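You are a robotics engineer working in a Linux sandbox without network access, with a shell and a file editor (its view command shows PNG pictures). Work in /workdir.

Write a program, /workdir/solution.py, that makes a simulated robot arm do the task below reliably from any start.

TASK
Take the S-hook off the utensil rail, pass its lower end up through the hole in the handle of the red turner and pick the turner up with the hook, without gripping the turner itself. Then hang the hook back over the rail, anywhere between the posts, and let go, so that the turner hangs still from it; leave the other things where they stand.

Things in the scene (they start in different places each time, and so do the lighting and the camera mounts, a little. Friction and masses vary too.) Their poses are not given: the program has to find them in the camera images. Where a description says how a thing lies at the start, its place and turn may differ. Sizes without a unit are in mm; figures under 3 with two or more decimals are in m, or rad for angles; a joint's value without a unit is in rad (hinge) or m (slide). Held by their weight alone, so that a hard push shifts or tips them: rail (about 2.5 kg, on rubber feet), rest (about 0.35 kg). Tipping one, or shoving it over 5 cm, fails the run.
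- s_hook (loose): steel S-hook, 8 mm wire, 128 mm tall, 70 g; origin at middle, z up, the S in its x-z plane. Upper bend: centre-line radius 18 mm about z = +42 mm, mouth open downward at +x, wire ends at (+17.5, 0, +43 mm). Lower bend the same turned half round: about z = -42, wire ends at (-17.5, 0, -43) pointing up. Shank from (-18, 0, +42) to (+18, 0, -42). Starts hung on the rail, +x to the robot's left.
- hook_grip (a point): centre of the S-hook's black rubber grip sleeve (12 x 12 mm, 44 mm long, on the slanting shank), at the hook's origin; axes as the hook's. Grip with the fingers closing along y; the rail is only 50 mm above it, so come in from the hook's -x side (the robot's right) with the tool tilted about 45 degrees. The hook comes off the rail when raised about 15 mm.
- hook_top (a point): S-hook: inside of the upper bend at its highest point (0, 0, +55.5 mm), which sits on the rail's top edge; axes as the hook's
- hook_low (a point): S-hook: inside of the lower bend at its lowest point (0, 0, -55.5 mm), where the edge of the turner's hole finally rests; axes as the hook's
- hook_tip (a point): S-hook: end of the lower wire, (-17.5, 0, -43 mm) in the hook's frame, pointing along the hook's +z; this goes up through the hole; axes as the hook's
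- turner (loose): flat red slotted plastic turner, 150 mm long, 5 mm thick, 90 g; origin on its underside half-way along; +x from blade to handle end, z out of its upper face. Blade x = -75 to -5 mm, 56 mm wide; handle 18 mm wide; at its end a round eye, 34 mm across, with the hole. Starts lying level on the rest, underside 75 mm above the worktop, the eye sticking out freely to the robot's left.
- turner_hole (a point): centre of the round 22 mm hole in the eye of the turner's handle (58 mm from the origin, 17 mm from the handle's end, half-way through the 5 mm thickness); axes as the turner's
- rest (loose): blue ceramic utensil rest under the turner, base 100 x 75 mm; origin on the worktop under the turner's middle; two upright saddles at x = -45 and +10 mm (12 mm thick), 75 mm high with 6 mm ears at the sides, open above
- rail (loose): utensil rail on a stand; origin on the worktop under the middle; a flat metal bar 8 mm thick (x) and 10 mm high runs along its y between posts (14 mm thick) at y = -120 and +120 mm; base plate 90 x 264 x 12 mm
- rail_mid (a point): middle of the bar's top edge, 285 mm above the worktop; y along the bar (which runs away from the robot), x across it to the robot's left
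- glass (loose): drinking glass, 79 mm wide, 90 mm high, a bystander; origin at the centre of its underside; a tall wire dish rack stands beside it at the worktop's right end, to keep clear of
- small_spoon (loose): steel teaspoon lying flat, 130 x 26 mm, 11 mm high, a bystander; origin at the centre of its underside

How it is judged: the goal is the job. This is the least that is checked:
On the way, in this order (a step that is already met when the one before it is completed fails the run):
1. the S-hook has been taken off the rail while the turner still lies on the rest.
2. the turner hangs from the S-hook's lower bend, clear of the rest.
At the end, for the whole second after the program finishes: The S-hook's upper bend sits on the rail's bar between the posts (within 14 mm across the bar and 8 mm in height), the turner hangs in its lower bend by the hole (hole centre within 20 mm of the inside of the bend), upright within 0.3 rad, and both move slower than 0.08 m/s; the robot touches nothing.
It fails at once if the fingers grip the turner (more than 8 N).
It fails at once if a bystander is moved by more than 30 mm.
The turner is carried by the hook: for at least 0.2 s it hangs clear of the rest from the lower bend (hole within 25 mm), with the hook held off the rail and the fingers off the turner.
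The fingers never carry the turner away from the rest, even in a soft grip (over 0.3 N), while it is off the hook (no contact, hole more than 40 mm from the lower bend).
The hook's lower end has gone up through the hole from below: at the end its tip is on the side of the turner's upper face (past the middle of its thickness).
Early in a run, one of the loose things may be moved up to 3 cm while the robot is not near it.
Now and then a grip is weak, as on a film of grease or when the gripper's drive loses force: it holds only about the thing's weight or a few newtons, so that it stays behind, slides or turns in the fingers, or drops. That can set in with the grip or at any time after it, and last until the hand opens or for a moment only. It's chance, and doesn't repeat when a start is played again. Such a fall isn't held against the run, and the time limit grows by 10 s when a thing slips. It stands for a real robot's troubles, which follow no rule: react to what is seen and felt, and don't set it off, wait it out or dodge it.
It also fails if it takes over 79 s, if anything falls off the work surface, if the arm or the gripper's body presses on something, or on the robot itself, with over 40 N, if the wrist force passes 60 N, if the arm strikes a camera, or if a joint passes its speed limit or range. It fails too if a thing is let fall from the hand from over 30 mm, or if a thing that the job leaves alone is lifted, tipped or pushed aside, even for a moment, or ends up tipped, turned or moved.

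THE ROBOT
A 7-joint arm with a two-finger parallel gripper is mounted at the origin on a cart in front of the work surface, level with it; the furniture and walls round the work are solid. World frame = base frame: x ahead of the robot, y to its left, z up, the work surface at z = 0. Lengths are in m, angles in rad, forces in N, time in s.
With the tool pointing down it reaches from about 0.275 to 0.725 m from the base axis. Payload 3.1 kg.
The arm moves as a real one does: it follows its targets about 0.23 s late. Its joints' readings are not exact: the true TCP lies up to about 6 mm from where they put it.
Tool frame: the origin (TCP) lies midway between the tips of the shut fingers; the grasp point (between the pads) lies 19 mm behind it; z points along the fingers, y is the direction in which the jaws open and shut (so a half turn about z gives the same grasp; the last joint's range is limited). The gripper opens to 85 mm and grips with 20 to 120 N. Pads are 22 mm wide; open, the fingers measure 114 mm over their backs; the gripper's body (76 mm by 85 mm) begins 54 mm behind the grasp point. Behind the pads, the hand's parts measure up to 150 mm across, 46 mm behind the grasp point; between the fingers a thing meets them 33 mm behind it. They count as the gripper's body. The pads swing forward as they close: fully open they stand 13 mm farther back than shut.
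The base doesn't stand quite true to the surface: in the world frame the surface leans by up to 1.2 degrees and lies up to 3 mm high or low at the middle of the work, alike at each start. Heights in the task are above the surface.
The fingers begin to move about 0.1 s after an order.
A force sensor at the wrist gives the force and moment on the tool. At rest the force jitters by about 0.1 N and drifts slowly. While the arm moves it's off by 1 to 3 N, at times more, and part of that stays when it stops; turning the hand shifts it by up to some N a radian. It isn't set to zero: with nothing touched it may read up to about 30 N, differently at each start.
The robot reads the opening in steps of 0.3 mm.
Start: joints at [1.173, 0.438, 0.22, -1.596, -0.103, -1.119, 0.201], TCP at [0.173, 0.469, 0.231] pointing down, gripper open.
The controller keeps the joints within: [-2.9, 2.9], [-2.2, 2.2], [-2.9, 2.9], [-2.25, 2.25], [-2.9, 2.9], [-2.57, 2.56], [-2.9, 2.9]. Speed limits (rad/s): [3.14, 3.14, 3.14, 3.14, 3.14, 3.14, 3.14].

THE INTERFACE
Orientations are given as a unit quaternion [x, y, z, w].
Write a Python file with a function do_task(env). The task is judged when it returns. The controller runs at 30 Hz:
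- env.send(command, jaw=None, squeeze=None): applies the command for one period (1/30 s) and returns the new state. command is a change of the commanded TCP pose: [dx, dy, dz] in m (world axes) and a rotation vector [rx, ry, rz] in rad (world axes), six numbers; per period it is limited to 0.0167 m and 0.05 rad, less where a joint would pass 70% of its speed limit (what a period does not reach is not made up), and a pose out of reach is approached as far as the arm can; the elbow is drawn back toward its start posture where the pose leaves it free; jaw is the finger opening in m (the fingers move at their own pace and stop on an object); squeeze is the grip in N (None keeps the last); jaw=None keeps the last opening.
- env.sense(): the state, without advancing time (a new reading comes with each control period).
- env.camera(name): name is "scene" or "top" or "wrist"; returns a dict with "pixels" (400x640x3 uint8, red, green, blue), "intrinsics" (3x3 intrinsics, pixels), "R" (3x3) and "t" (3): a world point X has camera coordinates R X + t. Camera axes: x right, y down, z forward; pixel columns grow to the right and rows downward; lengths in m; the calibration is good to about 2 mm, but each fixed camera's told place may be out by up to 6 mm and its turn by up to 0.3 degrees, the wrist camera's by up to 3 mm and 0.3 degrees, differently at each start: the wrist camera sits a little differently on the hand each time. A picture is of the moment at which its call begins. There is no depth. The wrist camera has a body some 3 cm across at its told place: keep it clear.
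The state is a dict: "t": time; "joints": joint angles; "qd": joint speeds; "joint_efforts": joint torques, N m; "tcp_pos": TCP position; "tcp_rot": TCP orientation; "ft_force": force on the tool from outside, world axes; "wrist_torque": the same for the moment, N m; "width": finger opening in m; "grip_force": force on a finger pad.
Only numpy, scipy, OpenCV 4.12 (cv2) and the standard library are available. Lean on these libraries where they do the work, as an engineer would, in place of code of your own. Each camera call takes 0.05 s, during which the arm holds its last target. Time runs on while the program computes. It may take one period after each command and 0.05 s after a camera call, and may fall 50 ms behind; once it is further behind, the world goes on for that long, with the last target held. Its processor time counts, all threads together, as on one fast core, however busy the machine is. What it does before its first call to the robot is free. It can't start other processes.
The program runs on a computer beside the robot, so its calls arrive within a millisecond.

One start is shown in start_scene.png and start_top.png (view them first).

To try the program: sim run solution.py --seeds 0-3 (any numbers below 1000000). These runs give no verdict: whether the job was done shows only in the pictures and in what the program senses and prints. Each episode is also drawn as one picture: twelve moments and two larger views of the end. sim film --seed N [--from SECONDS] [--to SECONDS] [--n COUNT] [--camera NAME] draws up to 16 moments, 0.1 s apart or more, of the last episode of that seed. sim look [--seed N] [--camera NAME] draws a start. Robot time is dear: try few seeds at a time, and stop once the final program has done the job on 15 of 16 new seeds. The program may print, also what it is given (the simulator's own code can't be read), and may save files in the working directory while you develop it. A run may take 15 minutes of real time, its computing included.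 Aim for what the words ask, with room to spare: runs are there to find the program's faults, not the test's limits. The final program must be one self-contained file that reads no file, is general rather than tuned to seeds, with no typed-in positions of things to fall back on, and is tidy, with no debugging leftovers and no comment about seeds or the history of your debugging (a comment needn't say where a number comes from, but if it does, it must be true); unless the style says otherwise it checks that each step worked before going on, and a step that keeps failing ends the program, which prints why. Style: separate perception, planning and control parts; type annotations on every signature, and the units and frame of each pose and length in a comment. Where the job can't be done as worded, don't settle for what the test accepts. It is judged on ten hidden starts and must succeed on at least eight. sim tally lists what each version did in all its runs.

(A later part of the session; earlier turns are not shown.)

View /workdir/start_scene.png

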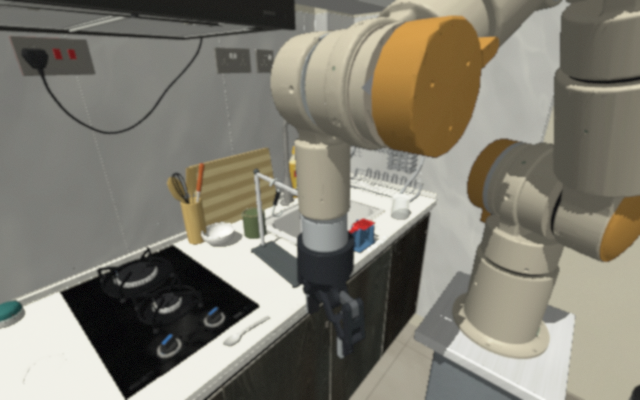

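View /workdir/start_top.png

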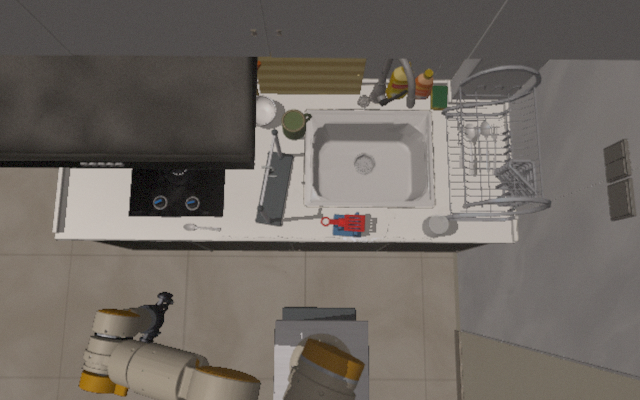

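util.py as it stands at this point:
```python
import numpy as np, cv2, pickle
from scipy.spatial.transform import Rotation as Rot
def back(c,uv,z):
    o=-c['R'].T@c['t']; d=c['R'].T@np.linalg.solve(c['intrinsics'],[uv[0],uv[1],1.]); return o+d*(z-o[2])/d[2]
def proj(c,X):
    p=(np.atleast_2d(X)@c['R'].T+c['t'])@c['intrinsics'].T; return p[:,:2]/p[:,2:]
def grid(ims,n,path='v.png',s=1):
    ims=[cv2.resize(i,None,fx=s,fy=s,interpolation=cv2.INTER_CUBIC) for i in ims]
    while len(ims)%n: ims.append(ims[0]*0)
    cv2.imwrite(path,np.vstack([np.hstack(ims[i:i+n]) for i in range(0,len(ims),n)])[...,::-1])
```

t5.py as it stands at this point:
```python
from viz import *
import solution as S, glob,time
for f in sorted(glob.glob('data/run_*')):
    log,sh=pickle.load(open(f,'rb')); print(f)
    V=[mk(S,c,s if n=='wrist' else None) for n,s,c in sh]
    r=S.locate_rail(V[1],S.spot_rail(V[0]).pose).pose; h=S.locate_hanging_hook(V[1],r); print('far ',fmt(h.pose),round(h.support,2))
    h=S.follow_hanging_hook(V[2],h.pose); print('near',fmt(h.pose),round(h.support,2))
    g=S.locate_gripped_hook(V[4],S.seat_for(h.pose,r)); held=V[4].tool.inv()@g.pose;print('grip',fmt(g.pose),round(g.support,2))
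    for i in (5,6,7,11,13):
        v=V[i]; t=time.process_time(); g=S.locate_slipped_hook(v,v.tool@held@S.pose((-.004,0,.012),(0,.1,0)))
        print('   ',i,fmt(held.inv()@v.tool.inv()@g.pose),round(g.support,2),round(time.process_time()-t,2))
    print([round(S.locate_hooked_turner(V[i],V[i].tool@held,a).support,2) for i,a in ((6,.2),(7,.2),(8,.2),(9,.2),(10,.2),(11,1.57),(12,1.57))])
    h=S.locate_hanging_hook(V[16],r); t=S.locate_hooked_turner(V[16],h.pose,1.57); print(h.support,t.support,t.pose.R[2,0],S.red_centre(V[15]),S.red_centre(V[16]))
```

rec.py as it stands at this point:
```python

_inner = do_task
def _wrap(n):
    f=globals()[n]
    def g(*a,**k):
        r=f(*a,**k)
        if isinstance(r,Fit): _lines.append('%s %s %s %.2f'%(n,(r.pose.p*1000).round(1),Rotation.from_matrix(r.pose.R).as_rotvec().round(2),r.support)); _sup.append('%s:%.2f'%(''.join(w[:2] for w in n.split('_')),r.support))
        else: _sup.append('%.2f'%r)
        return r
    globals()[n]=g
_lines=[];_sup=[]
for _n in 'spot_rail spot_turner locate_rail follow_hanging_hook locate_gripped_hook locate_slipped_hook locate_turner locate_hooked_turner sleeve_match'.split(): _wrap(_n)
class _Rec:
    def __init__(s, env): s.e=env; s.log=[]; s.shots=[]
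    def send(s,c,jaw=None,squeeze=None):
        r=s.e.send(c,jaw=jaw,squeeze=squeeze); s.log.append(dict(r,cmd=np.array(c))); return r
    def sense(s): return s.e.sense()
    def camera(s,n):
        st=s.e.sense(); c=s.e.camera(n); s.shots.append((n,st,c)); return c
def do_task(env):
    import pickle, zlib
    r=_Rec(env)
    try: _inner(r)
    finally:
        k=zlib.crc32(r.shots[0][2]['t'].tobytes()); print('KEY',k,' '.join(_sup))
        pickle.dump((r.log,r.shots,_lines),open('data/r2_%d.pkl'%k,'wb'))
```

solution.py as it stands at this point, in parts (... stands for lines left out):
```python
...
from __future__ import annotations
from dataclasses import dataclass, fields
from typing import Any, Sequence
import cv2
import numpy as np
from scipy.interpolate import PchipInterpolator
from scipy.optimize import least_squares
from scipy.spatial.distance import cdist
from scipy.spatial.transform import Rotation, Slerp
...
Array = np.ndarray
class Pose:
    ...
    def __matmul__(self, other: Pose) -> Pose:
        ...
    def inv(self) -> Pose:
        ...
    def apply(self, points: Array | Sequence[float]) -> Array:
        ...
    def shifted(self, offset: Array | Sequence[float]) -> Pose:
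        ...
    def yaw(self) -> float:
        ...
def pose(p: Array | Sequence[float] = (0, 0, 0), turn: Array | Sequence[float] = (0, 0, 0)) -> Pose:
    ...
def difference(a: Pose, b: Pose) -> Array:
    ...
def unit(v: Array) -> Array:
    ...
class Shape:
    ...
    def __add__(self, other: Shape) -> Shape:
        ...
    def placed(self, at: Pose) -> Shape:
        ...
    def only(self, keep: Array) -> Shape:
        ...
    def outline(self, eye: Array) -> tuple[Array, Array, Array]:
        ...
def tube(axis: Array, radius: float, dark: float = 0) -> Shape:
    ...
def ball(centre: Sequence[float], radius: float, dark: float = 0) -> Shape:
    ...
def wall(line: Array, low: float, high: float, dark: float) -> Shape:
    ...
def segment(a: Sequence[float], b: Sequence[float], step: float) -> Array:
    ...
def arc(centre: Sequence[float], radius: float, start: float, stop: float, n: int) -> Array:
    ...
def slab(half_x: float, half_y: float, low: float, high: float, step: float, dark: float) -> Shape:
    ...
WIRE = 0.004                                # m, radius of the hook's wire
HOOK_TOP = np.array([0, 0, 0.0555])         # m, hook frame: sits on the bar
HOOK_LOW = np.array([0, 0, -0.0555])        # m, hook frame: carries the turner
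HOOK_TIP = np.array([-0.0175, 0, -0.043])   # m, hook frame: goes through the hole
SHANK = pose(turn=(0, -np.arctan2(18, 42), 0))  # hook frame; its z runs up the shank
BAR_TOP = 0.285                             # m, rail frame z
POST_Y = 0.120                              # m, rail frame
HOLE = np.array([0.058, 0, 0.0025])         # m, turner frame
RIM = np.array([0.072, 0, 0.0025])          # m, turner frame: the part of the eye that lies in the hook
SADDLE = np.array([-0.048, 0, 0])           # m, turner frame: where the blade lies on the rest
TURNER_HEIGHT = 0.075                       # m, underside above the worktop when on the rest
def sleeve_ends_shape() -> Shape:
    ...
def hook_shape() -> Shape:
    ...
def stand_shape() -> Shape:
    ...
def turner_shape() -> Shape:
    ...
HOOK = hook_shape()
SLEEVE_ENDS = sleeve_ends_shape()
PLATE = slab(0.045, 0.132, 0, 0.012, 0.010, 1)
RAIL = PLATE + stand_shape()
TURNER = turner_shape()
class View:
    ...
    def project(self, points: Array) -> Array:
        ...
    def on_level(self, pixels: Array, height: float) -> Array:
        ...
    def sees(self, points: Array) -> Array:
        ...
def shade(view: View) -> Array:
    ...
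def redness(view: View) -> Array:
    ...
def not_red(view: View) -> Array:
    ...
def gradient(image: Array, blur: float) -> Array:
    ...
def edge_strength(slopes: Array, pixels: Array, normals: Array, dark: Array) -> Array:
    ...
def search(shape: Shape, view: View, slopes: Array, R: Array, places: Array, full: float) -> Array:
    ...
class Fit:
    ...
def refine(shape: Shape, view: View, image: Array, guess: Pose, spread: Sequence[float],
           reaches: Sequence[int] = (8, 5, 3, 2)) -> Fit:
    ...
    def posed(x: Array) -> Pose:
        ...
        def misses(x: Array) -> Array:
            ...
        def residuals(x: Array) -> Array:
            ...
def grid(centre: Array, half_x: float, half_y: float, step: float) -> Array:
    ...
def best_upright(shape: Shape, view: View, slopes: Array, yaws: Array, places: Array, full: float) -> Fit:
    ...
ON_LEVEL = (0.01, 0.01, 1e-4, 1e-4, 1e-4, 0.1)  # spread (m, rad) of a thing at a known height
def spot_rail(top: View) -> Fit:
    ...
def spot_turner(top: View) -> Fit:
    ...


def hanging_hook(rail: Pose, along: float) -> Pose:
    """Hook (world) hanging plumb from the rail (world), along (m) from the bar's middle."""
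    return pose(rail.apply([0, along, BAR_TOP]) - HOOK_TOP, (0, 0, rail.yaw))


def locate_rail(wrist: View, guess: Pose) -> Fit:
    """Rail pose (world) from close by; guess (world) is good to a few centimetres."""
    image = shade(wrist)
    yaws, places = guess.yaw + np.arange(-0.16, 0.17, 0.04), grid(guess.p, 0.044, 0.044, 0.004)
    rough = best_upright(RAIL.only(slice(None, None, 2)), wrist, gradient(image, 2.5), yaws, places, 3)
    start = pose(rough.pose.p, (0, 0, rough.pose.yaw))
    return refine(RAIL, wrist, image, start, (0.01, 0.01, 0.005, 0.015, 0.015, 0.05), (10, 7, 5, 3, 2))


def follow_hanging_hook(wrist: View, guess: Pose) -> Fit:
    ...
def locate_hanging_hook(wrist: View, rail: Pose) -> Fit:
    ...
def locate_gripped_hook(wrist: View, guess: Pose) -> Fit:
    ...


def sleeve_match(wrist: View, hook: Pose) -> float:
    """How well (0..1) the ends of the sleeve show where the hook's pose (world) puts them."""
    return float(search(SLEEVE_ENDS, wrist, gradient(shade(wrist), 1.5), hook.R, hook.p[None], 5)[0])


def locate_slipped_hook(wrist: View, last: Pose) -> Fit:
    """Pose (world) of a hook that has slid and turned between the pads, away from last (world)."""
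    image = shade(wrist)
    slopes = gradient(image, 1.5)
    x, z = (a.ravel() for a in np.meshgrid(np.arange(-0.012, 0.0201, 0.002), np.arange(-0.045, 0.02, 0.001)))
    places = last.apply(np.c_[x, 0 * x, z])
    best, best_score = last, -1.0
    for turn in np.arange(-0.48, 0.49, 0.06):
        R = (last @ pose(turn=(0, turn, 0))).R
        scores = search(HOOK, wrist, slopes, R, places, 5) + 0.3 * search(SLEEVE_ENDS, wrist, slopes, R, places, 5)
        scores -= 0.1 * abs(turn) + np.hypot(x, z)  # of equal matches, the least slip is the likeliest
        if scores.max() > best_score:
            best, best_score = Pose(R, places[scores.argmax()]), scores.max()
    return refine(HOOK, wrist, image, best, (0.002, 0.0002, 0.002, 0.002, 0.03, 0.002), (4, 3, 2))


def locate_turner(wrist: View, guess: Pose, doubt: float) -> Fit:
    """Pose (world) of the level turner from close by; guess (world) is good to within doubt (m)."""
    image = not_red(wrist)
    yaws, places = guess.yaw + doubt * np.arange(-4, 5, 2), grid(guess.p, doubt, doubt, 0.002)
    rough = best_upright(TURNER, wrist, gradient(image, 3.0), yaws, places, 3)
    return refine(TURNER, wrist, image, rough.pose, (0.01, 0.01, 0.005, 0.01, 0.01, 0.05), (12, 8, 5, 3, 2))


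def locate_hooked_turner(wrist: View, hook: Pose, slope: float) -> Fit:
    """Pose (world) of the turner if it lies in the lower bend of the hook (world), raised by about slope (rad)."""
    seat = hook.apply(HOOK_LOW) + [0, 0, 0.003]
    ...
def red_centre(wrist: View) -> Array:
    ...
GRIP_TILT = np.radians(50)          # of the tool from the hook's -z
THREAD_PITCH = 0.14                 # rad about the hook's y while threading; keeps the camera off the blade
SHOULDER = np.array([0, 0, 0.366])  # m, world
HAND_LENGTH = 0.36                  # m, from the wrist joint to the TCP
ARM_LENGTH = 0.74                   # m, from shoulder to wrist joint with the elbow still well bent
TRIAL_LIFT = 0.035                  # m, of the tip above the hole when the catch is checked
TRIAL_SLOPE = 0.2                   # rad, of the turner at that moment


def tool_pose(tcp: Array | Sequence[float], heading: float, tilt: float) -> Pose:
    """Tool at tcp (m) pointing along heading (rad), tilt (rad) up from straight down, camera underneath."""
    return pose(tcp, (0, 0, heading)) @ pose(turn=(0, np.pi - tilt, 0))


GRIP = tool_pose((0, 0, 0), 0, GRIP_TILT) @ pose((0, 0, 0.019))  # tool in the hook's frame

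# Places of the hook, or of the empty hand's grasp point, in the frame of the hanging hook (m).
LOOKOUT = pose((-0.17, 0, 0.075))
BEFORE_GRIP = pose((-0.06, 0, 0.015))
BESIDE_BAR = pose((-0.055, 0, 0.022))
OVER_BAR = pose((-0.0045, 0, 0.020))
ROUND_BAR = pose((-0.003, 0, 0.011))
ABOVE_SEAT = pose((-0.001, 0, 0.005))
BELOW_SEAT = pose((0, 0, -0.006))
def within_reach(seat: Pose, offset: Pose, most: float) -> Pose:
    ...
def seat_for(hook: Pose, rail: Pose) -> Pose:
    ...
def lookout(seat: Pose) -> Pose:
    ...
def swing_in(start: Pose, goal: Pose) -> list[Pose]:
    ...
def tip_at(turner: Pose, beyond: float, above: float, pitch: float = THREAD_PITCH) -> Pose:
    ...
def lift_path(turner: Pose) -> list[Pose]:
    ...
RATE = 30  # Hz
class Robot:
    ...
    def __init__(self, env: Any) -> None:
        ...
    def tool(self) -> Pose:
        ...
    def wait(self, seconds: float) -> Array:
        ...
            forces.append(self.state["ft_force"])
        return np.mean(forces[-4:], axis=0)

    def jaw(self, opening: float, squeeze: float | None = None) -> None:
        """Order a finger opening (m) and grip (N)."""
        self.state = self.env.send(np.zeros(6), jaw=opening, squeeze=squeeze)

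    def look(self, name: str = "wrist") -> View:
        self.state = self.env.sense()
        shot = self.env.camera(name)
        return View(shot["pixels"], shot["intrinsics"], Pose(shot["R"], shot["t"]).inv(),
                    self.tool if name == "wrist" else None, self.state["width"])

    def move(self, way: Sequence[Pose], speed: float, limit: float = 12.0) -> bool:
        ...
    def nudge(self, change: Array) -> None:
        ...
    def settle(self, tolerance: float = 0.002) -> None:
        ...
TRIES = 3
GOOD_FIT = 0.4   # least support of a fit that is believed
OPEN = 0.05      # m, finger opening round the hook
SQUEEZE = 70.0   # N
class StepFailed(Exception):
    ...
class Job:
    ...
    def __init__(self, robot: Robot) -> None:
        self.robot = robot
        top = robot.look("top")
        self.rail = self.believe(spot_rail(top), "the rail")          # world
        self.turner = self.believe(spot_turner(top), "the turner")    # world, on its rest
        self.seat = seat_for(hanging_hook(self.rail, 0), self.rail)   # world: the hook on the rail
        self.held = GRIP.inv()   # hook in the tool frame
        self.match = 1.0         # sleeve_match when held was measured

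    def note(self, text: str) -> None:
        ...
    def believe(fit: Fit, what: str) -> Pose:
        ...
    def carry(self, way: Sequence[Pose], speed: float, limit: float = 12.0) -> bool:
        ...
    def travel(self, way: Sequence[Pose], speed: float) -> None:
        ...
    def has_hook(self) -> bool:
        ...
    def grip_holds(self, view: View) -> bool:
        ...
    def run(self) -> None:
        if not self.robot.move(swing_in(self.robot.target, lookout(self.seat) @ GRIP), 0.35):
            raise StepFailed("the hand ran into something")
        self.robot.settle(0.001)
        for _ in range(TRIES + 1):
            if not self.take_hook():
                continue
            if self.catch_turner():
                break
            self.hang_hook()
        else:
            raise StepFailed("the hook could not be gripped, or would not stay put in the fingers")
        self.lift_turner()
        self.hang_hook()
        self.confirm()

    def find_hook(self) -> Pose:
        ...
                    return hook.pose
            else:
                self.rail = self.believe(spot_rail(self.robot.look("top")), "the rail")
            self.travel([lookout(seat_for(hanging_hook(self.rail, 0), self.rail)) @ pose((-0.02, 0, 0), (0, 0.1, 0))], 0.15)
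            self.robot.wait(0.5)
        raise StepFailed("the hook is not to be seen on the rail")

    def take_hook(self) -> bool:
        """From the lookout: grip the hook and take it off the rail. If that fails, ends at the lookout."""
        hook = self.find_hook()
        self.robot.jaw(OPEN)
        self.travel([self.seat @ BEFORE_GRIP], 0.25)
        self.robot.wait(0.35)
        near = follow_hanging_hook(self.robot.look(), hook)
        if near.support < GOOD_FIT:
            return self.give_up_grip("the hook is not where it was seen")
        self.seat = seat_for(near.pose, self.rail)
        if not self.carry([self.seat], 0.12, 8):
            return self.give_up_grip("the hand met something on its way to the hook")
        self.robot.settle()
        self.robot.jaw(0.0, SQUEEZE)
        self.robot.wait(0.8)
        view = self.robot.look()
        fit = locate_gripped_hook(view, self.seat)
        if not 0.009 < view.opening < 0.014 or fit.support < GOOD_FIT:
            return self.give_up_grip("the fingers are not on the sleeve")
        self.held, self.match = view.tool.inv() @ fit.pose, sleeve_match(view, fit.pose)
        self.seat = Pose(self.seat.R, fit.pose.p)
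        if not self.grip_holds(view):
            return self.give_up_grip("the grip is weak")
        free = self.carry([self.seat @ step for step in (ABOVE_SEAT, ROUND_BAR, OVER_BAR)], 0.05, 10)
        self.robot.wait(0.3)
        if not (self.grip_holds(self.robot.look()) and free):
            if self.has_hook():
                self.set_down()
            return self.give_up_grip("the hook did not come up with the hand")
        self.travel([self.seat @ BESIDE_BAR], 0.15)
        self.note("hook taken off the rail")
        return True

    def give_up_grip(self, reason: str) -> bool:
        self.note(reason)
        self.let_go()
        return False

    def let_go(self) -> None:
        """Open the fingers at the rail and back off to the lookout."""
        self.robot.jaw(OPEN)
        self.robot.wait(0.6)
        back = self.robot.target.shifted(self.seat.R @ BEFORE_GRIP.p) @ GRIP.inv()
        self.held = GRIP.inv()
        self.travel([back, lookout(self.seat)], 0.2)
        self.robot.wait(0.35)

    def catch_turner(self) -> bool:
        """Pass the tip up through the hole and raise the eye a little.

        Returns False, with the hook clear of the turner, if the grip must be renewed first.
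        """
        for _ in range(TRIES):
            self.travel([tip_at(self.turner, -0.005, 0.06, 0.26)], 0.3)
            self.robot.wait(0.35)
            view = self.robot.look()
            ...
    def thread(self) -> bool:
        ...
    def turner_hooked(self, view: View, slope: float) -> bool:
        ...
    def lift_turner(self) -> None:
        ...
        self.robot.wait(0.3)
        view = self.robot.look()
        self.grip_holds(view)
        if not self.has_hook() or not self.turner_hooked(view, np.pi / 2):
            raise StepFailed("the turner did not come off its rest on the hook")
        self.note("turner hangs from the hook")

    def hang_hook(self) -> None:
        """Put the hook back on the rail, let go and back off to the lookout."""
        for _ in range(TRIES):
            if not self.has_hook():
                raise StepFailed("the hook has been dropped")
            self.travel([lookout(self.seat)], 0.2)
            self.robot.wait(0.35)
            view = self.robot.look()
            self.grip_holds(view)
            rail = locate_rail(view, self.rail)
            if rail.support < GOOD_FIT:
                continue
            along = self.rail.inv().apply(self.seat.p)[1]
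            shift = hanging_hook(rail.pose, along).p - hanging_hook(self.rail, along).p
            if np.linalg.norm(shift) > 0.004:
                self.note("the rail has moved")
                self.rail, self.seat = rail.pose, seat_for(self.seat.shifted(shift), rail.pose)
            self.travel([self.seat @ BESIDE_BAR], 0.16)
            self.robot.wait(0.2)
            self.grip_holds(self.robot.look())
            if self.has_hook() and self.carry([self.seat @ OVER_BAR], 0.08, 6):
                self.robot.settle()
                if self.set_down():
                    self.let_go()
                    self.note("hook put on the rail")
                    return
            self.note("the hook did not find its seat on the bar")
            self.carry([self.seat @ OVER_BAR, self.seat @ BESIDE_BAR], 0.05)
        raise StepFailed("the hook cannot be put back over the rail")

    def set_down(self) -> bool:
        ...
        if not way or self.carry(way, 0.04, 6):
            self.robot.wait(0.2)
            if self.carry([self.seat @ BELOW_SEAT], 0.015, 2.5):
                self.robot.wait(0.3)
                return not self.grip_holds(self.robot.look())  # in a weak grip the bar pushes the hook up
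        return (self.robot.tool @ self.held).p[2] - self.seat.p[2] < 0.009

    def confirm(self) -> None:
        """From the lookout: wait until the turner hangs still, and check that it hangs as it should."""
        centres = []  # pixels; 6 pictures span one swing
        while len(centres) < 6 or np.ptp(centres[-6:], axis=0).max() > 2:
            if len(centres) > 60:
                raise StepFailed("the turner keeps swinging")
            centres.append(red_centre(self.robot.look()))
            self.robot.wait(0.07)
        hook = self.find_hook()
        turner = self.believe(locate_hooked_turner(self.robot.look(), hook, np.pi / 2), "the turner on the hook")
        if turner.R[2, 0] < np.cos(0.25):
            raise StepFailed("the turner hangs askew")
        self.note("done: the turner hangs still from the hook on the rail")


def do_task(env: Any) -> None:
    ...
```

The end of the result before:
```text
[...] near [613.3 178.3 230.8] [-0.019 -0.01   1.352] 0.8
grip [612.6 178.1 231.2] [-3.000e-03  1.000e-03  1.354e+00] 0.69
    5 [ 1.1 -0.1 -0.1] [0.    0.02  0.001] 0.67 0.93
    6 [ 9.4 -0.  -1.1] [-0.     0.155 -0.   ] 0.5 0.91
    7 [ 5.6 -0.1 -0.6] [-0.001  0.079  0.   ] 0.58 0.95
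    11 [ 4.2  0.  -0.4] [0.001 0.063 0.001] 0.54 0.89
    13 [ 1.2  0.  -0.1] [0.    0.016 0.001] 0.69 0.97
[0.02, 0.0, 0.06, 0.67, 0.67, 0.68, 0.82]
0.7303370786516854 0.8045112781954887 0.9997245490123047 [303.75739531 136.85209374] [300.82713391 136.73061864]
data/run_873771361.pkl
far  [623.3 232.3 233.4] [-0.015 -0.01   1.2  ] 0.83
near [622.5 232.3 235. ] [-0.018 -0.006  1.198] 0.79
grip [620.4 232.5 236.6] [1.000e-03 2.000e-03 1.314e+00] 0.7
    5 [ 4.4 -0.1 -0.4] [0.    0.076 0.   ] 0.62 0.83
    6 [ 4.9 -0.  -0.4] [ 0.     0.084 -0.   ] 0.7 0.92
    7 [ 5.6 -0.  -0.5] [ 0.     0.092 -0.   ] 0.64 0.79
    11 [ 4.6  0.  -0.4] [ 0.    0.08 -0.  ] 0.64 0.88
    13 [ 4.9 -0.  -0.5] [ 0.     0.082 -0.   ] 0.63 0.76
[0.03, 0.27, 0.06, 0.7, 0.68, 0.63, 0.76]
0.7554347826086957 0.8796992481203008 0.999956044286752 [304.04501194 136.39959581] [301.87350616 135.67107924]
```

```bash
cd /workdir; python3 - <<'E'
s=open('p2.py').read()
a=s.index("def locate_slipped_hook"); b=s.index("def locate_turner")
s=s[:a]+'''def locate_slipped_hook(wrist: View, last: Pose) -> Fit:
    """Pose (world) of a hook that has slipped from last (world).

    The camera sees the hook edge-on, so only what weight does is looked for: a slide along the
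    vertical and a turn about the pads.
    """
    image = shade(wrist)
    slopes = gradient(image, 1.5)
    pads = wrist.tool.apply([0, 0, -PAD_SETBACK])
    slides = np.arange(-0.048, 0.02, 0.0005)
    best, best_score = last, -1.0
    for turn in np.arange(-0.6, 0.61, 0.03):
        spin = pose(pads, turn * last.R[:, 1]) @ pose(-pads)
        R, places = spin.R @ last.R, spin.apply(last.p + np.outer(slides, [0, 0, 1]))
        scores = search(HOOK, wrist, slopes, R, places, 5) + 0.3 * search(SLEEVE_ENDS, wrist, slopes, R, places, 8)
        scores -= 0.1 * abs(turn) + np.abs(slides)  # of equal matches, the least slip is the likeliest
        if scores.max() > best_score:
            best, best_score = Pose(R, places[scores.argmax()]), scores.max()
    return refine(HOOK, wrist, image, best, (0.0002, 0.0002, 0.002, 0.002, 0.03, 0.002), (4, 3, 2))


'''+s[b:]
s=s.replace("pose((0, 0, 0.019))","pose((0, 0, PAD_SETBACK))")
s=s.replace('''        free = self.carry([self.seat @ step for step in (ABOVE_SEAT, ROUND_BAR, OVER_BAR)], 0.05, 10)
        self.robot.wait(0.3)
        if not (self.grip_holds(self.robot.look()) and free):
            if self.has_hook():
                self.set_down()
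''','''        way = [self.robot.target] + [self.seat @ step @ self.held.inv() for step in (ABOVE_SEAT, ROUND_BAR, OVER_BAR)]
        free = self.robot.move(way[1:], 0.05, 10)
        self.robot.wait(0.3)
        if not (self.grip_holds(self.robot.look()) and free):
            self.robot.move([tool for tool in way[::-1] if tool.p[2] < self.robot.target.p[2]] or way[:1], 0.025, 3)
''')
open('p2.py','w').write(s)
s=open('p1.py').read()
s=s.replace("BAR_TOP = ","PAD_SETBACK = 0.019                         # m, from the TCP back to the grasp point\nBAR_TOP = ",1)
open('p1.py','w').write(s)
E
cat p1.py p2.py > solution.py; cat solution.py rec.py > dbg.py
sed -i 's/S.pose((-.004,0,.012),(0,.1,0))/S.pose((0,0,.006),(0,.1,0))/' t5.py; python3 t5.py | grep '^  '; sim run dbg.py --seeds 5-8
```

```text
    5 [-0.1  0.1 -0. ] [-0.     0.003  0.   ] 0.66 0.58
    6 [ 1.6 -0.  -0. ] [-0.     0.014  0.   ] 0.71 0.52
    7 [ 0.7 -0.   0.1] [-0.    -0.001  0.   ] 0.63 0.37
    11 [ 0.8 -0.1  0.1] [-0.     0.002  0.   ] 0.66 0.37
    13 [-0.1  0.  -0.1] [-0.001  0.005  0.   ] 0.67 0.37
    5 [-0.2 -0.  -0. ] [-0.    -0.008  0.   ] 0.77 0.46
    6 [ 1.6 -0.  -0.2] [ 0.     0.011 -0.   ] 0.8 0.35
    7 [ 0.6  0.  -0.1] [-0.    -0.004 -0.   ] 0.65 0.5
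    11 [ 0.7 -0.  -0.1] [-0.    -0.001 -0.   ] 0.75 0.41
    13 [-0.1 -0.   0. ] [-0.    -0.008 -0.   ] 0.7 0.47
    5 [ 0.1  0.1 -0. ] [-0.001 -0.021  0.   ] 0.73 0.34
    6 [ 1.7 -0.  -0. ] [-0.001 -0.004  0.   ] 0.63 0.34
    7 [0.9 0.  0.1] [-0.001 -0.017  0.   ] 0.62 0.36
    11 [ 0.9 -0.1  0.1] [-0.001 -0.014  0.   ] 0.67 0.37
    13 [0.1 0.  0. ] [-0.001 -0.015  0.001] 0.74 0.35
    5 [-0.1  0.   0. ] [-0.     0.003  0.001] 0.68 0.43
    6 [ 1.6 -0.  -0.2] [-0.     0.025  0.   ] 0.63 0.41
    7 [ 0.7 -0.  -0. ] [-0.001  0.007  0.   ] 0.6 0.37
    11 [ 0.7  0.1 -0. ] [0.001 0.011 0.001] 0.55 0.39
    13 [-0.1  0.1  0. ] [-0.    -0.003  0.   ] 0.7 0.4
    5 [-0.3 -0.   0.1] [-0.     0.004  0.   ] 0.68 0.42
    6 [ 1.5  0.  -0.1] [ 0.001  0.031 -0.   ] 0.79 0.38
    7 [0.6 0.1 0. ] [ 0.     0.013 -0.   ] 0.66 0.43
    11 [ 0.5  0.  -0. ] [0.    0.015 0.   ] 0.66 0.49
    13 [-0.3  0.   0.1] [ 0.     0.004 -0.   ] 0.66 0.45
seed 5: ran (44.41 s, 0.57 s of it while the program computed)
  peaks (forces smoothed over 0.04 s; joint_speed as a share of its limit): {'wrist_N': 10.22, 'joint_speed': 0.31}
  printed:
      8.8 s  the grip has lost its force
      8.8 s  the grip is weak
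     15.1 s  the grip has lost its force
     15.1 s  the grip is weak
     23.6 s  hook taken off the rail
     29.8 s  hook passed through the hole
     32.8 s  turner hangs from the hook
     42.2 s  hook put on the rail
     43.0 s  done: the turner hangs still from the hook on the rail
    KEY 643920553 spra:0.97 sptu:0.94 lora:0.81 fohaho:0.79 fohaho:0.81 logrho:0.52 0.61 0.61 lora:0.77 fohaho:0.78 fohaho:0.78 logrho:0.75 0.97 0.97 lora:0.76 fohaho:0.79 fohaho:0.80 logrho:0.72 0.95 0.95 0.95 0.89 lotu:0.57 0.94 lotu:0.69 lohotu:0.65 0.93 0.96 lohotu:0.62 0.95 lora:0.66 0.96 lora:0.78 fohaho:0.76 lohotu:0.86
seed 6: ran (36.33 s, 0.57 s of it while the program computed)
  peaks (forces smoothed over 0.04 s; joint_speed as a share of its limit): {'wrist_N': 7.37, 'joint_speed': 0.32}
  printed:
     10.9 s  hook taken off the rail
     17.5 s  hook passed through the hole
     20.4 s  turner hangs from the hook
     30.6 s  hook put on the rail
     34.9 s  done: the turner hangs still from the hook on the rail
    KEY 1475901182 spra:0.69 sptu:0.95 lora:0.72 fohaho:0.84 fohaho:0.76 logrho:0.77 0.99 0.99 0.99 0.95 lotu:0.61 0.96 lotu:0.70 lohotu:0.67 0.97 0.98 lohotu:0.65 0.99 lora:0.72 0.99 lora:0.77 fohaho:0.80 lohotu:0.83
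seed 7: ran (35.78 s, 0.6 s of it while the program computed)
  peaks (forces smoothed over 0.04 s; joint_speed as a share of its limit): {'wrist_N': 9.59, 'joint_speed': 0.31}
  printed:
     11.2 s  hook taken off the rail
     17.6 s  hook passed through the hole
     20.5 s  turner hangs from the hook
     30.4 s  hook put on the rail
     34.4 s  done: the turner hangs still from the hook on the rail
    KEY 2981603511 spra:0.84 sptu:0.99 lora:0.72 fohaho:0.72 fohaho:0.73 logrho:0.71 0.96 0.96 0.97 0.91 lotu:0.59 0.94 lotu:0.65 lohotu:0.62 0.94 0.97 lohotu:0.50 0.97 lora:0.70 0.97 lora:0.75 fohaho:0.79 lohotu:0.71
seed 8: ran (38.5 s, 0.42 s of it while the program computed)
  peaks (forces smoothed over 0.04 s; joint_speed as a share of its limit): {'wrist_N': 9.34, 'joint_speed': 0.33}
  printed:
     11.8 s  hook taken off the rail
     19.5 s  hook passed through the hole
     22.4 s  turner hangs from the hook
     33.5 s  hook put on the rail
     37.1 s  done: the turner hangs still from the hook on the rail
    KEY 3608649129 spra:0.83 sptu:0.93 lora:0.76 fohaho:0.75 fohaho:0.78 logrho:0.64 0.99 0.99 0.99 0.96 lotu:0.60 0.98 lotu:0.74 lohotu:0.65 0.98 0.99 lohotu:0.55 0.99 lora:0.73 0.99 lora:0.76 fohaho:0.78 lohotu:0.84
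seed 5 drawn, picture: /workdir/pics/film_22_5.png
seed 6 drawn, picture: /workdir/pics/film_22_6.png
seed 7 drawn, picture: /workdir/pics/film_22_7.png
seed 8 drawn, picture: /workdir/pics/film_22_8.png
4 run
```

```bash
cd /workdir; python3 - <<'E'
from util import *
log,sh,li=pickle.load(open('data/r2_643920553.pkl','rb'))
for a,b in ((7.7,9.3),(14,15.4),(20.3,21.8)):
  print([(round(s['t'],2),round(s['width']*1000,1),round(s['grip_force'],1)) for s in log if a<s['t']<b])
log,sh,li=pickle.load(open('data/r2_1475901182.pkl','rb'))
for s in [s for s in log if 24.5<s['t']<29.5][::2]: print(round(s['t'],2),(s['tcp_pos']*1000).round(1),(s['cmd'][:3]*1000).round(1),s['ft_force'].round(1),round(s['width']*1000,1))
print([red for red in li])
E
```

```text
[(7.71, 49.9, 0.0), (7.74, 49.9, 0.0), (7.78, 49.9, 0.0), (7.81, 49.9, 0.0), (7.84, 49.9, 0.0), (7.88, 49.9, 0.0), (7.91, 49.9, 0.0), (7.94, 49.9, 0.0), (7.97, 49.9, 0.0), (8.01, 49.9, 0.0), (8.04, 49.9, 0.0), (8.07, 46.3, 0.0), (8.11, 41.6, 0.0), (8.14, 36.8, 0.0), (8.18, 31.8, 0.0), (8.21, 26.7, 0.0), (8.24, 21.7, 0.0), (8.28, 16.6, 0.1), (8.31, 11.9, 8.5), (8.34, 10.7, 68.0), (8.38, 10.7, 68.0), (8.41, 10.7, 68.0), (8.44, 10.7, 68.0), (8.47, 10.7, 68.0), (8.51, 10.7, 68.3), (8.54, 10.7, 68.0), (8.57, 11.0, 51.5), (8.61, 11.6, 15.6), (8.64, 11.9, 5.1), (8.68, 11.9, 3.0), (8.71, 11.9, 2.6), (8.74, 11.9, 2.5), (8.78, 11.9, 2.5), (8.86, 11.9, 2.4), (8.89, 11.9, 2.4), (8.93, 11.9, 2.4), (8.96, 15.4, 0.0), (8.99, 20.2, 0.0), (9.03, 25.2, 0.0), (9.06, 30.3, 0.0), (9.09, 35.3, 0.0), (9.12, 40.1, 0.0), (9.16, 45.1, 0.0), (9.19, 49.3, 0.0), (9.22, 49.9, 0.0), (9.26, 49.9, 0.0), (9.29, 49.9, 0.0)]
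[(14.03, 49.9, 0.0), (14.06, 49.9, 0.0), (14.09, 49.9, 0.0), (14.12, 49.9, 0.0), (14.16, 49.9, 0.0), (14.19, 49.9, 0.0), (14.22, 49.9, 0.0), (14.26, 49.9, 0.0), (14.29, 49.9, 0.0), (14.32, 49.9, 0.0), (14.36, 49.9, 0.0), (14.39, 46.3, 0.0), (14.43, 41.6, 0.0), (14.46, 36.8, 0.0), (14.49, 31.8, 0.0), (14.53, 26.7, 0.0), (14.56, 21.7, 0.0), (14.59, 16.6, 0.0), (14.62, 11.9, 7.2), (14.66, 10.7, 68.0), (14.69, 10.7, 68.1), (14.72, 10.7, 68.1), (14.76, 10.7, 68.1), (14.79, 10.7, 68.1), (14.82, 10.7, 68.1), (14.86, 10.7, 68.1), (14.89, 11.3, 28.2), (14.93, 11.9, 8.9), (14.96, 11.9, 5.3), (14.99, 11.9, 4.6), (15.03, 11.9, 4.4), (15.06, 11.9, 4.4), (15.09, 11.9, 4.3), (15.18, 11.9, 4.3), (15.21, 11.9, 4.3), (15.24, 11.9, 4.3), (15.28, 15.4, 0.0), (15.31, 20.2, 0.0), (15.34, 25.2, 0.0), (15.38, 30.3, 0.0)]
[(20.31, 49.9, 0.0), (20.34, 49.9, 0.0), (20.38, 49.9, 0.0), (20.41, 49.9, 0.0), (20.44, 49.9, 0.0), (20.48, 49.9, 0.0), (20.51, 49.9, 0.0), (20.54, 49.9, 0.0), (20.57, 49.9, 0.0), (20.61, 49.9, 0.0), (20.64, 49.9, 0.0), (20.68, 49.9, 0.0), (20.71, 46.3, 0.0), (20.74, 41.6, 0.0), (20.77, 36.8, 0.0), (20.81, 31.8, 0.0), (20.84, 26.7, 0.0), (20.88, 21.7, 0.0), (20.91, 16.6, 0.0), (20.94, 11.9, 7.4), (20.98, 10.7, 68.1), (21.01, 10.7, 68.0), (21.04, 10.7, 68.1), (21.07, 10.7, 68.1), (21.11, 10.7, 68.1), (21.14, 10.7, 68.1), (21.18, 10.7, 68.1), (21.21, 10.7, 68.1), (21.24, 10.7, 68.2), (21.27, 10.7, 68.2), (21.31, 10.7, 68.2), (21.34, 10.7, 68.3), (21.38, 10.7, 68.3), (21.41, 10.7, 68.3), (21.49, 10.7, 68.2), (21.52, 10.7, 68.2), (21.56, 10.7, 68.2), (21.59, 10.7, 68.2), (21.62, 10.7, 68.2), (21.66, 10.7, 68.1), (21.69, 10.7, 68.1), (21.73, 10.7, 68.0), (21.76, 10.7, 68.1), (21.79, 10.7, 68.1)]
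24.52 [613.5 157.3 245.9] [0. 0. 0.] [-9.2 11.3 -2.9] 10.7
24.58 [613.6 157.6 245.7] [ 0.   0.4 -0. ] [-9.3 11.2 -2.9] 10.7
24.65 [613.6 157.8 245.5] [ 0.1  0.8 -0. ] [-9.1 11.4 -2.8] 10.7
24.72 [613.6 158.2 245.4] [ 0.1  1.2 -0. ] [-9.3 11.2 -2.9] 10.7
24.78 [613.7 159.  245.3] [ 0.1  1.5 -0.1] [-9.8 11.  -2.7] 10.7
24.85 [613.8 160.6 245.1] [ 0.1  1.8 -0.1] [-9.3 11.2 -2.9] 10.7
24.92 [613.8 162.9 244.8] [ 0.1  2.  -0.1] [-8.8 11.2 -2.7] 10.7
24.98 [613.9 165.9 244.5] [ 0.1  2.1 -0.1] [-9.1 11.1 -2.7] 10.7
25.05 [614.  169.3 244.1] [ 0.1  2.2 -0.1] [-9.2 11.8 -2.7] 10.7
25.12 [614.1 173.1 243.7] [ 0.2  2.2 -0.1] [-8.8 11.8 -2.5] 10.7
25.18 [614.3 177.2 243.3] [ 0.1  2.2 -0.1] [-9.2 12.  -2.2] 10.7
25.25 [614.5 181.4 242.9] [ 0.1  2.1 -0.1] [-9.3 11.4 -2.7] 10.7
25.32 [614.7 185.8 242.5] [ 0.1  1.9 -0.1] [-9.3 11.7 -2.3] 10.7
25.38 [614.9 190.  242.2] [ 0.1  1.7 -0.1] [-8.7 11.5 -2.8] 10.7
25.45 [615.1 194.  242.1] [ 0.1  1.4 -0.1] [-9.3 12.  -2.9] 10.7
25.52 [615.6 197.8 242.5] [ 0.1  1.  -0. ] [-8.8 11.6 -3.2] 10.7
25.58 [615.9 201.1 242.9] [ 0.   0.6 -0. ] [-9.4 11.7 -2.9] 10.7
25.65 [616.1 203.9 243.1] [ 0.   0.1 -0. ] [-9.2 11.7 -3.2] 10.7
25.72 [616.3 206.  243.1] [0. 0. 0.] [-9.2 11.7 -3. ] 10.7
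25.78 [616.4 207.4 243.1] [0. 0. 0.] [-9.1 11.8 -2.8] 10.7
25.85 [616.5 208.1 243.1] [0. 0. 0.] [-9.2 11.6 -2.8] 10.7
25.92 [616.6 208.4 243.1] [0. 0. 0.] [-8.9 11.4 -3. ] 10.7
25.98 [616.6 208.5 243. ] [0. 0. 0.] [-9.3 11.6 -2.8] 10.7
26.05 [616.5 208.7 243. ] [0. 0. 0.] [-9.3 11.4 -2.8] 10.7
26.12 [616.4 208.8 242.9] [ 0.   0.  -0.1] [-9.2 11.7 -3. ] 10.7
26.18 [616.3 208.9 242.8] [ 0.   0.  -0.3] [-9.1 11.5 -3.2] 10.7
26.25 [616.3 209.  242.8] [ 0.   0.  -0.5] [-9.1 11.6 -2.8] 10.7
26.32 [616.2 209.  242.7] [ 0.   0.1 -0.6] [-9.3 11.7 -3.1] 10.7
26.38 [616.3 209.1 242.6] [ 0.   0.1 -0.7] [-9.4 11.6 -2.9] 10.7
26.45 [616.8 209.1 242.5] [ 0.   0.1 -0.8] [-9.3 11.4 -3.2] 10.7
26.52 [617.3 209.1 242.3] [ 0.   0.2 -0.8] [-9.2 11.4 -2.9] 10.7
26.58 [617.9 209.2 242.1] [ 0.   0.2 -0.8] [-8.9 11.5 -2.5] 10.7
26.65 [618.4 209.5 240.9] [ 0.   0.2 -0.8] [-9.1 11.9 -2.5] 10.7
26.72 [618.2 209.8 238.6] [ 0.   0.2 -0.7] [-8.7 11.6 -2.4] 10.7
26.78 [617.6 210.3 236. ] [ 0.   0.2 -0.6] [-9.4 12.  -2.4] 10.7
26.85 [617.2 210.8 233.9] [ 0.   0.2 -0.4] [-9.6 11.6 -2.5] 10.7
26.92 [617.1 211.3 232.2] [ 0.   0.1 -0.3] [-9.3 11.6 -3.1] 10.7
26.98 [617.1 211.7 230.9] [ 0.   0.  -0.1] [-9.2 11.5 -3. ] 10.7
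27.05 [617.  212.1 229.9] [0. 0. 0.] [-9.2 11.4 -2.5] 10.7
27.12 [617.  212.3 229.2] [0. 0. 0.] [-9.3 11.4 -2.9] 10.7
27.18 [617.  212.4 228.8] [0. 0. 0.] [-9.1 11.6 -2.6] 10.7
27.25 [617.1 212.4 228.5] [0. 0. 0.] [-9.2 11.4 -2.4] 10.7
27.32 [617.1 212.4 228.4] [ 0.  0. -0.] [-9.2 11.4 -2.5] 10.7
27.38 [617.  212.5 228.4] [ 0.   0.  -0.1] [-9.4 11.4 -2.4] 10.7
27.45 [617.  212.6 228.3] [ 0.   0.  -0.2] [-9.2 11.4 -2.6] 10.7
27.52 [617.  212.6 228.2] [ 0.   0.  -0.3] [-9.1 11.4 -2.6] 10.7
27.58 [617.  212.6 228. ] [ 0.   0.  -0.3] [-9.  11.6 -2.6] 10.7
27.65 [617.  212.6 227.6] [ 0.   0.  -0.4] [-9.1 11.5 -2.6] 10.7
27.72 [617.1 212.6 227.2] [ 0.   0.  -0.4] [-9.4 11.4 -2.5] 10.7
27.78 [617.3 212.7 226.7] [ 0.   0.  -0.4] [-9.3 11.4 -2.4] 10.7
27.85 [617.1 212.7 225.9] [ 0.   0.  -0.4] [-9.6 11.6 -2.8] 10.7
27.92 [616.9 212.9 225.1] [ 0.   0.  -0.4] [-9.3 11.4 -2.8] 10.7
27.98 [617.  212.9 224.3] [ 0.   0.  -0.4] [-9.4 11.1 -2.3] 10.7
28.05 [617.  213.  223.5] [ 0.   0.  -0.4] [-9.3 11.5 -2.8] 10.7
28.12 [617.1 213.2 222.8] [ 0.   0.  -0.4] [-9.4 12.  -1. ] 10.7
28.18 [617.2 213.6 222.5] [0.  0.1 3.5] [-9.7 11.3  4. ] 10.7
28.25 [617.4 214.  222.4] [0. 0. 0.] [-10.4  10.5   7.4] 10.7
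28.32 [617.4 213.7 222. ] [0. 0. 0.] [-8.  10.4 -1.3] 14.3
28.38 [617.  213.6 221.6] [0. 0. 0.] [-8.9 11.5 -1.5] 24.1
28.45 [617.3 213.5 221.9] [0. 0. 0.] [-9.1 11.7 -0.7] 33.9
28.52 [617.1 213.6 221.6] [0. 0. 0.] [-9.3 11.4 -1.6] 44.0
28.58 [617.2 213.5 221.7] [0. 0. 0.] [-9.1 11.4 -0.9] 49.9
28.65 [617.1 213.6 221.7] [0. 0. 0.] [-9.3 11.6 -1.3] 49.9
28.72 [617.1 213.5 221.6] [0. 0. 0.] [-9.4 11.4 -1.6] 49.9
28.78 [617.1 213.5 221.6] [0. 0. 0.] [-9.  11.4 -1. ] 49.9
28.85 [617.  213.5 221.5] [0. 0. 0.] [-9.4 11.4 -1.2] 49.9
28.92 [617.1 213.5 221.5] [-0.1 -0.9  0.1] [-9.1 11.2 -1.4] 49.9
28.98 [617.  213.5 221.5] [-0.1 -1.9  0.3] [-9.5 11.6 -1.4] 49.9
29.05 [617.  213.5 221.6] [-0.2 -2.9  0.5] [-9.  11.1 -1.6] 49.9
29.12 [615.7 213.4 222.2] [-0.2 -3.7  0.8] [-9.1 11.6 -1.3] 49.9
29.18 [613.8 212.6 223.1] [-0.3 -4.4  1. ] [-9.3 12.6 -1.3] 49.9
29.25 [612.8 207.8 224. ] [-0.3 -4.9  1.3] [-10.2  11.9  -1.2] 49.9
29.32 [613.2 200.  225.7] [-0.4 -5.4  1.5] [-9.3 12.8 -1.6] 49.9
29.38 [613.9 190.8 228.2] [-0.4 -5.6  1.8] [-9.1 12.1 -1.6] 49.9
29.45 [614.2 180.8 231.1] [-0.4 -5.8  2.1] [-8.8 12.  -0.3] 49.9
['spot_rail [593.7 202.   -0. ] [0.  0.  1.5] 0.69', 'spot_turner [ 469.8 -161.8   75. ] [ 0.   -0.    1.68] 0.95', 'locate_rail [594.1 199.4   1.2] [-0.01 -0.01  1.5 ] 0.72', 'follow_hanging_hook [616.8 198.7 233.3] [-0.01 -0.02  1.58] 0.84', 'follow_hanging_hook [616.2 198.9 234.5] [-0.   -0.03  1.59] 0.76', 'locate_gripped_hook [614.4 199.4 234.7] [ 0.01 -0.    1.5 ] 0.77', 'locate_turner [ 469.  -160.1   71.3] [ 0.   -0.    1.67] 0.61', 'locate_turner [ 468.8 -162.2   74.2] [-0.   -0.01  1.67] 0.70', 'locate_hooked_turner [ 468.9 -159.3   75.3] [ 0.25 -0.25  1.66] 0.67', 'locate_hooked_turner [ 472.5 -207.   177.8] [ 1.23 -1.1   1.3 ] 0.65', 'locate_rail [594.7 199.1   1.7] [-0.02 -0.01  1.5 ] 0.72', 'locate_rail [594.6 197.5   3.4] [-0.03 -0.    1.5 ] 0.77', 'follow_hanging_hook [617.2 199.9 232.8] [-0.01 -0.03  1.5 ] 0.80', 'locate_hooked_turner [619.9 202.7 108.3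] [ 1.15 -1.27  1.17] 0.83']
```

```bash
cd /workdir; python3 - <<'E'
s=open('p2.py').read()
def rep(a,b):
    global s
    assert s.count(a)==1,a
    s=s.replace(a,b)
rep('''def locate_rail(''','''def rail_unmoved(top: View, before: Pose) -> bool:
    """Whether the base plate still lies where this camera saw it before (world)."""
    fit = refine(PLATE, top, shade(top), before, ON_LEVEL, (4, 3, 2))
    change = difference(before, fit.pose)
    return fit.support > 0.5 and np.linalg.norm(change[:3]) < 0.003 and abs(change[5]) < 0.025


def locate_rail(''')
rep('''        self.turner = self.believe(spot_turner(top), "the turner")    # world, on its rest
''','''        self.rail_from_above = self.rail                              # world, as the top camera puts it
        self.turner = self.believe(spot_turner(top), "the turner")    # world, on its rest
''')
rep('''    def look(self''','''    def close(self, squeeze: float) -> None:
        """Close the fingers with a grip (N) and wait until they have stopped."""
        self.jaw(0.0, squeeze)
        self.wait(0.2)
        for _ in range(RATE):
            opening = self.state["width"]
            self.wait(0.1)
            if opening - self.state["width"] < 0.0005:
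                return

    def look(self''')
a=s.index("    def take_hook"); b=s.index("    def let_go")
s=s[:a]+'''    def take_hook(self) -> bool:
        """From the lookout: grip the hook and take it off the rail. If that fails, ends at the lookout."""
        hook = self.find_hook()
        self.robot.jaw(OPEN)
        self.travel([self.seat @ BEFORE_GRIP], 0.25)
        self.robot.wait(0.35)
        for _ in range(TRIES):
            fit = follow_hanging_hook(self.robot.look(), hook)
            if fit.support < GOOD_FIT:
                self.note("the hook is not where it was seen")
                break
            hook, self.seat = fit.pose, seat_for(fit.pose, self.rail)
            if not self.carry([self.seat], 0.12, 8):
                self.note("the hand met something on its way to the hook")
                break
            self.robot.settle()
            if self.grip_hook() and self.raise_hook():
                self.travel([self.seat @ BESIDE_BAR], 0.15)
                self.note("hook taken off the rail")
                return True
            self.held = GRIP.inv()
            self.robot.jaw(OPEN)
            self.robot.wait(0.8)
        self.let_go()
        return False

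    def grip_hook(self) -> bool:
        """Close on the sleeve and measure how the hook lies in the hand."""
        self.robot.close(SQUEEZE)
        view = self.robot.look()
        fit = locate_gripped_hook(view, self.seat)
        self.match = sleeve_match(view, fit.pose)
        if not 0.009 < view.opening < 0.014 or min(fit.support, self.match) < GOOD_FIT:
            self.note("the fingers are not on the sleeve")
            return False
        self.held, self.seat = view.tool.inv() @ fit.pose, Pose(self.seat.R, fit.pose.p)
        return self.grip_holds(view)

    def raise_hook(self) -> bool:
        """Raise the hook until its end clears the bar; if it does not follow, go back down."""
        way = [self.robot.target] + [self.seat @ step @ self.held.inv() for step in (ABOVE_SEAT, ROUND_BAR, OVER_BAR)]
        free = self.robot.move(way[1:], 0.05, 10)
        self.robot.wait(0.3)
        if self.grip_holds(self.robot.look()) and free:
            return True
        self.note("putting the hook down for a fresh grip")
        self.robot.move([tool for tool in way[:0:-1] if tool.p[2] < self.robot.target.p[2]] + way[:1], 0.025, 3)
        self.robot.wait(0.3)
        return False

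'''+s[b:]
a=s.index("    def hang_hook"); b=s.index("    def confirm")
s=s[:a]+'''    def hang_hook(self, laden: bool) -> None:
        """Put the hook, laden with the turner or not, back on the rail, let go and back off to the lookout."""
        rail_known = rail_unmoved(self.robot.look("top"), self.rail_from_above)
        for _ in range(TRIES):
            if not self.has_hook():
                break
            if not rail_known and not self.find_rail_again():
                continue
            self.travel([lookout(self.seat)] * laden + [self.seat @ BESIDE_BAR], 0.22)
            self.robot.wait(0.25)
            self.grip_holds(self.robot.look())
            if self.has_hook() and self.carry([self.seat @ OVER_BAR], 0.1, 6) and self.set_down():
                self.note("hook put on the rail")
                break
            if self.has_hook():
                self.note("the hook did not find its seat on the bar")
                self.carry([self.seat @ OVER_BAR, self.seat @ BESIDE_BAR], 0.05)
                rail_known = False
        else:
            raise StepFailed("the hook cannot be put back over the rail")
        self.let_go()

    def find_rail_again(self) -> bool:
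        """Carry the hook to the lookout and move its seat with the rail as seen from there."""
        self.travel([lookout(self.seat)], 0.22)
        self.robot.wait(0.35)
        view = self.robot.look()
        self.grip_holds(view)
        rail = locate_rail(view, self.rail)
        if rail.support < GOOD_FIT:
            return False
        along = self.rail.inv().apply(self.seat.p)[1]
        shift = hanging_hook(rail.pose, along).p - hanging_hook(self.rail, along).p
        if np.linalg.norm(shift) > 0.004:
            self.note("the rail has moved")
            self.rail, self.seat = rail.pose, seat_for(self.seat.shifted(shift), rail.pose)
        return True

    def set_down(self) -> bool:
        """Lower the hook, whose upper bend is over the bar, until the bar is felt to bear it."""
        self.robot.settle()
        borne = True
        if self.carry([self.seat @ ROUND_BAR, self.seat @ ABOVE_SEAT], 0.04, 6):
            borne = not self.carry([self.seat @ BELOW_SEAT], 0.012, 2.5)
        self.robot.wait(0.3)
        if not borne:
            return not self.grip_holds(self.robot.look())  # in a weak grip the bar pushes the hook up
        self.grip_holds(self.robot.look())
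        return (self.robot.tool @ self.held).p[2] - self.seat.p[2] < 0.009

'''+s[b:]
rep('''            self.hang_hook()
        else''','''            self.hang_hook(laden=False)
        else''')
rep('''        self.hang_hook()
        self.confirm''','''        self.hang_hook(laden=True)
        self.confirm''')
rep("max() > 2:","max() > 3:"); rep("len(centres) > 60","len(centres) > 100")
open('p2.py','w').write(s)
s=open('rec.py').read()
s=s.replace("sleeve_match'","sleeve_match rail_unmoved'")
open('rec.py','w').write(s)
E
cat p1.py p2.py > solution.py; cat solution.py rec.py > dbg.py; sim run dbg.py --seeds 9-14 | grep -v drawn
```

```text
seed 9: ran (39.24 s, 0.53 s of it while the program computed)
  peaks (forces smoothed over 0.04 s; joint_speed as a share of its limit): {'wrist_N': 7.49, 'joint_speed': 0.32}
  printed:
     10.9 s  hook taken off the rail
     17.4 s  hook passed through the hole
     20.3 s  turner hangs from the hook
     27.3 s  hook put on the rail
     37.8 s  done: the turner hangs still from the hook on the rail
    KEY 1192465052 spra:0.96 sptu:0.98 lora:0.70 fohaho:0.77 fohaho:0.77 logrho:0.80 0.90 0.90 0.91 0.78 lotu:0.73 0.80 lotu:0.71 lohotu:0.71 0.81 0.93 lohotu:0.65 1.00 0.90 0.90 lora:0.73 fohaho:0.82 lohotu:0.86
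seed 10: ran (32.2 s, 0.58 s of it while the program computed)
  peaks (forces smoothed over 0.04 s; joint_speed as a share of its limit): {'wrist_N': 10.57, 'joint_speed': 0.31}
  printed:
     10.7 s  hook taken off the rail
     16.9 s  hook passed through the hole
     19.9 s  turner hangs from the hook
     26.6 s  hook put on the rail
     30.8 s  done: the turner hangs still from the hook on the rail
    KEY 902550679 spra:0.80 sptu:0.95 lora:0.79 fohaho:0.76 fohaho:0.77 logrho:0.75 0.99 0.99 0.99 0.95 lotu:0.79 0.97 lotu:0.75 lohotu:0.65 0.97 0.98 lohotu:0.78 1.00 0.99 0.99 lora:0.78 fohaho:0.82 lohotu:0.90
seed 11: ran (34.1 s, 0.53 s of it while the program computed)
  peaks (forces smoothed over 0.04 s; joint_speed as a share of its limit): {'wrist_N': 8.85, 'joint_speed': 0.29}
  printed:
     10.7 s  hook taken off the rail
     16.9 s  hook passed through the hole
     19.9 s  turner hangs from the hook
     26.0 s  hook put on the rail
     32.6 s  done: the turner hangs still from the hook on the rail
    KEY 160534280 spra:0.89 sptu:0.99 lora:0.82 fohaho:0.77 fohaho:0.81 logrho:0.59 1.00 1.00 1.00 0.99 lotu:0.59 0.99 lotu:0.72 lohotu:0.67 0.99 1.00 lohotu:0.61 1.00 1.00 1.00 lora:0.73 fohaho:0.82 lohotu:0.86
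seed 12: ran (50.88 s, 0.65 s of it while the program computed)
  peaks (forces smoothed over 0.04 s; joint_speed as a share of its limit): {'wrist_N': 12.11, 'joint_speed': 0.31}
  printed:
     10.6 s  hook taken off the rail
     14.0 s  the hook has moved 4 mm in the fingers
     21.1 s  hook put on the rail
     29.3 s  hook taken off the rail
     35.8 s  hook passed through the hole
     38.8 s  turner hangs from the hook
     45.7 s  hook put on the rail
     49.4 s  done: the turner hangs still from the hook on the rail
    KEY 2488042128 spra:0.89 sptu:0.94 lora:0.74 fohaho:0.80 fohaho:0.75 logrho:0.69 0.98 0.98 0.98 0.93 lotu:0.61 0.00 loslho:0.64 0.97 lotu:0.70 1.00 0.98 0.98 lora:0.73 fohaho:0.77 fohaho:0.72 logrho:0.63 0.97 0.97 0.97 0.91 lotu:0.61 0.93 lotu:0.70 lohotu:0.65 0.95 0.96 lohotu:0.70 1.00 0.97 0.97 lora:0.65 fohaho:0.84 lohotu:0.80
seed 13: stopped at 39.80 s: the program stopped with an error, or used up its computing time (39.8 s, 0.48 s of it while the program computed)
  peaks (forces smoothed over 0.04 s; joint_speed as a share of its limit): {'wrist_N': 8.02, 'joint_speed': 0.31}
  printed:
    Traceback (most recent call last):
      File "/workdir/dbg.py", line 967, in do_task
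        pickle.dump((r.log,r.shots,_lines),open('data/r2_%d.pkl'%k,'wb'))
        ~~~~~~~~~~~^^^^^^^^^^^^^^^^^^^^^^^^^^^^^^^^^^^^^^^^^^^^^^^^^^^^^^
    OSError: [Errno 27] File too large
     11.0 s  hook taken off the rail
     17.6 s  hook passed through the hole
     20.6 s  turner hangs from the hook
     27.2 s  hook put on the rail
     39.8 s  done: the turner hangs still from the hook on the rail
    KEY 1613205605 spra:0.84 sptu:0.98 lora:0.75 fohaho:0.79 fohaho:0.81 logrho:0.58 0.97 0.97 0.97 0.92 lotu:0.81 0.95 lotu:0.80 lohotu:0.76 0.95 0.98 lohotu:0.68 1.00 0.97 0.97 lora:0.77 fohaho:0.80 lohotu:0.81
seed 14: ran (35.05 s, 0.4 s of it while the program computed)
  peaks (forces smoothed over 0.04 s; joint_speed as a share of its limit): {'wrist_N': 7.19, 'joint_speed': 0.33}
  printed:
     10.8 s  hook taken off the rail
     17.4 s  hook passed through the hole
     20.3 s  turner hangs from the hook
     27.6 s  hook put on the rail
     33.6 s  done: the turner hangs still from the hook on the rail
    KEY 2460957567 spra:0.79 sptu:1.00 lora:0.76 fohaho:0.77 fohaho:0.77 logrho:0.77 0.95 0.95 0.96 0.87 lotu:0.87 0.88 lotu:0.72 lohotu:0.81 0.89 0.94 lohotu:0.68 1.00 0.95 0.95 lora:0.73 fohaho:0.81 lohotu:0.88
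6 run
```

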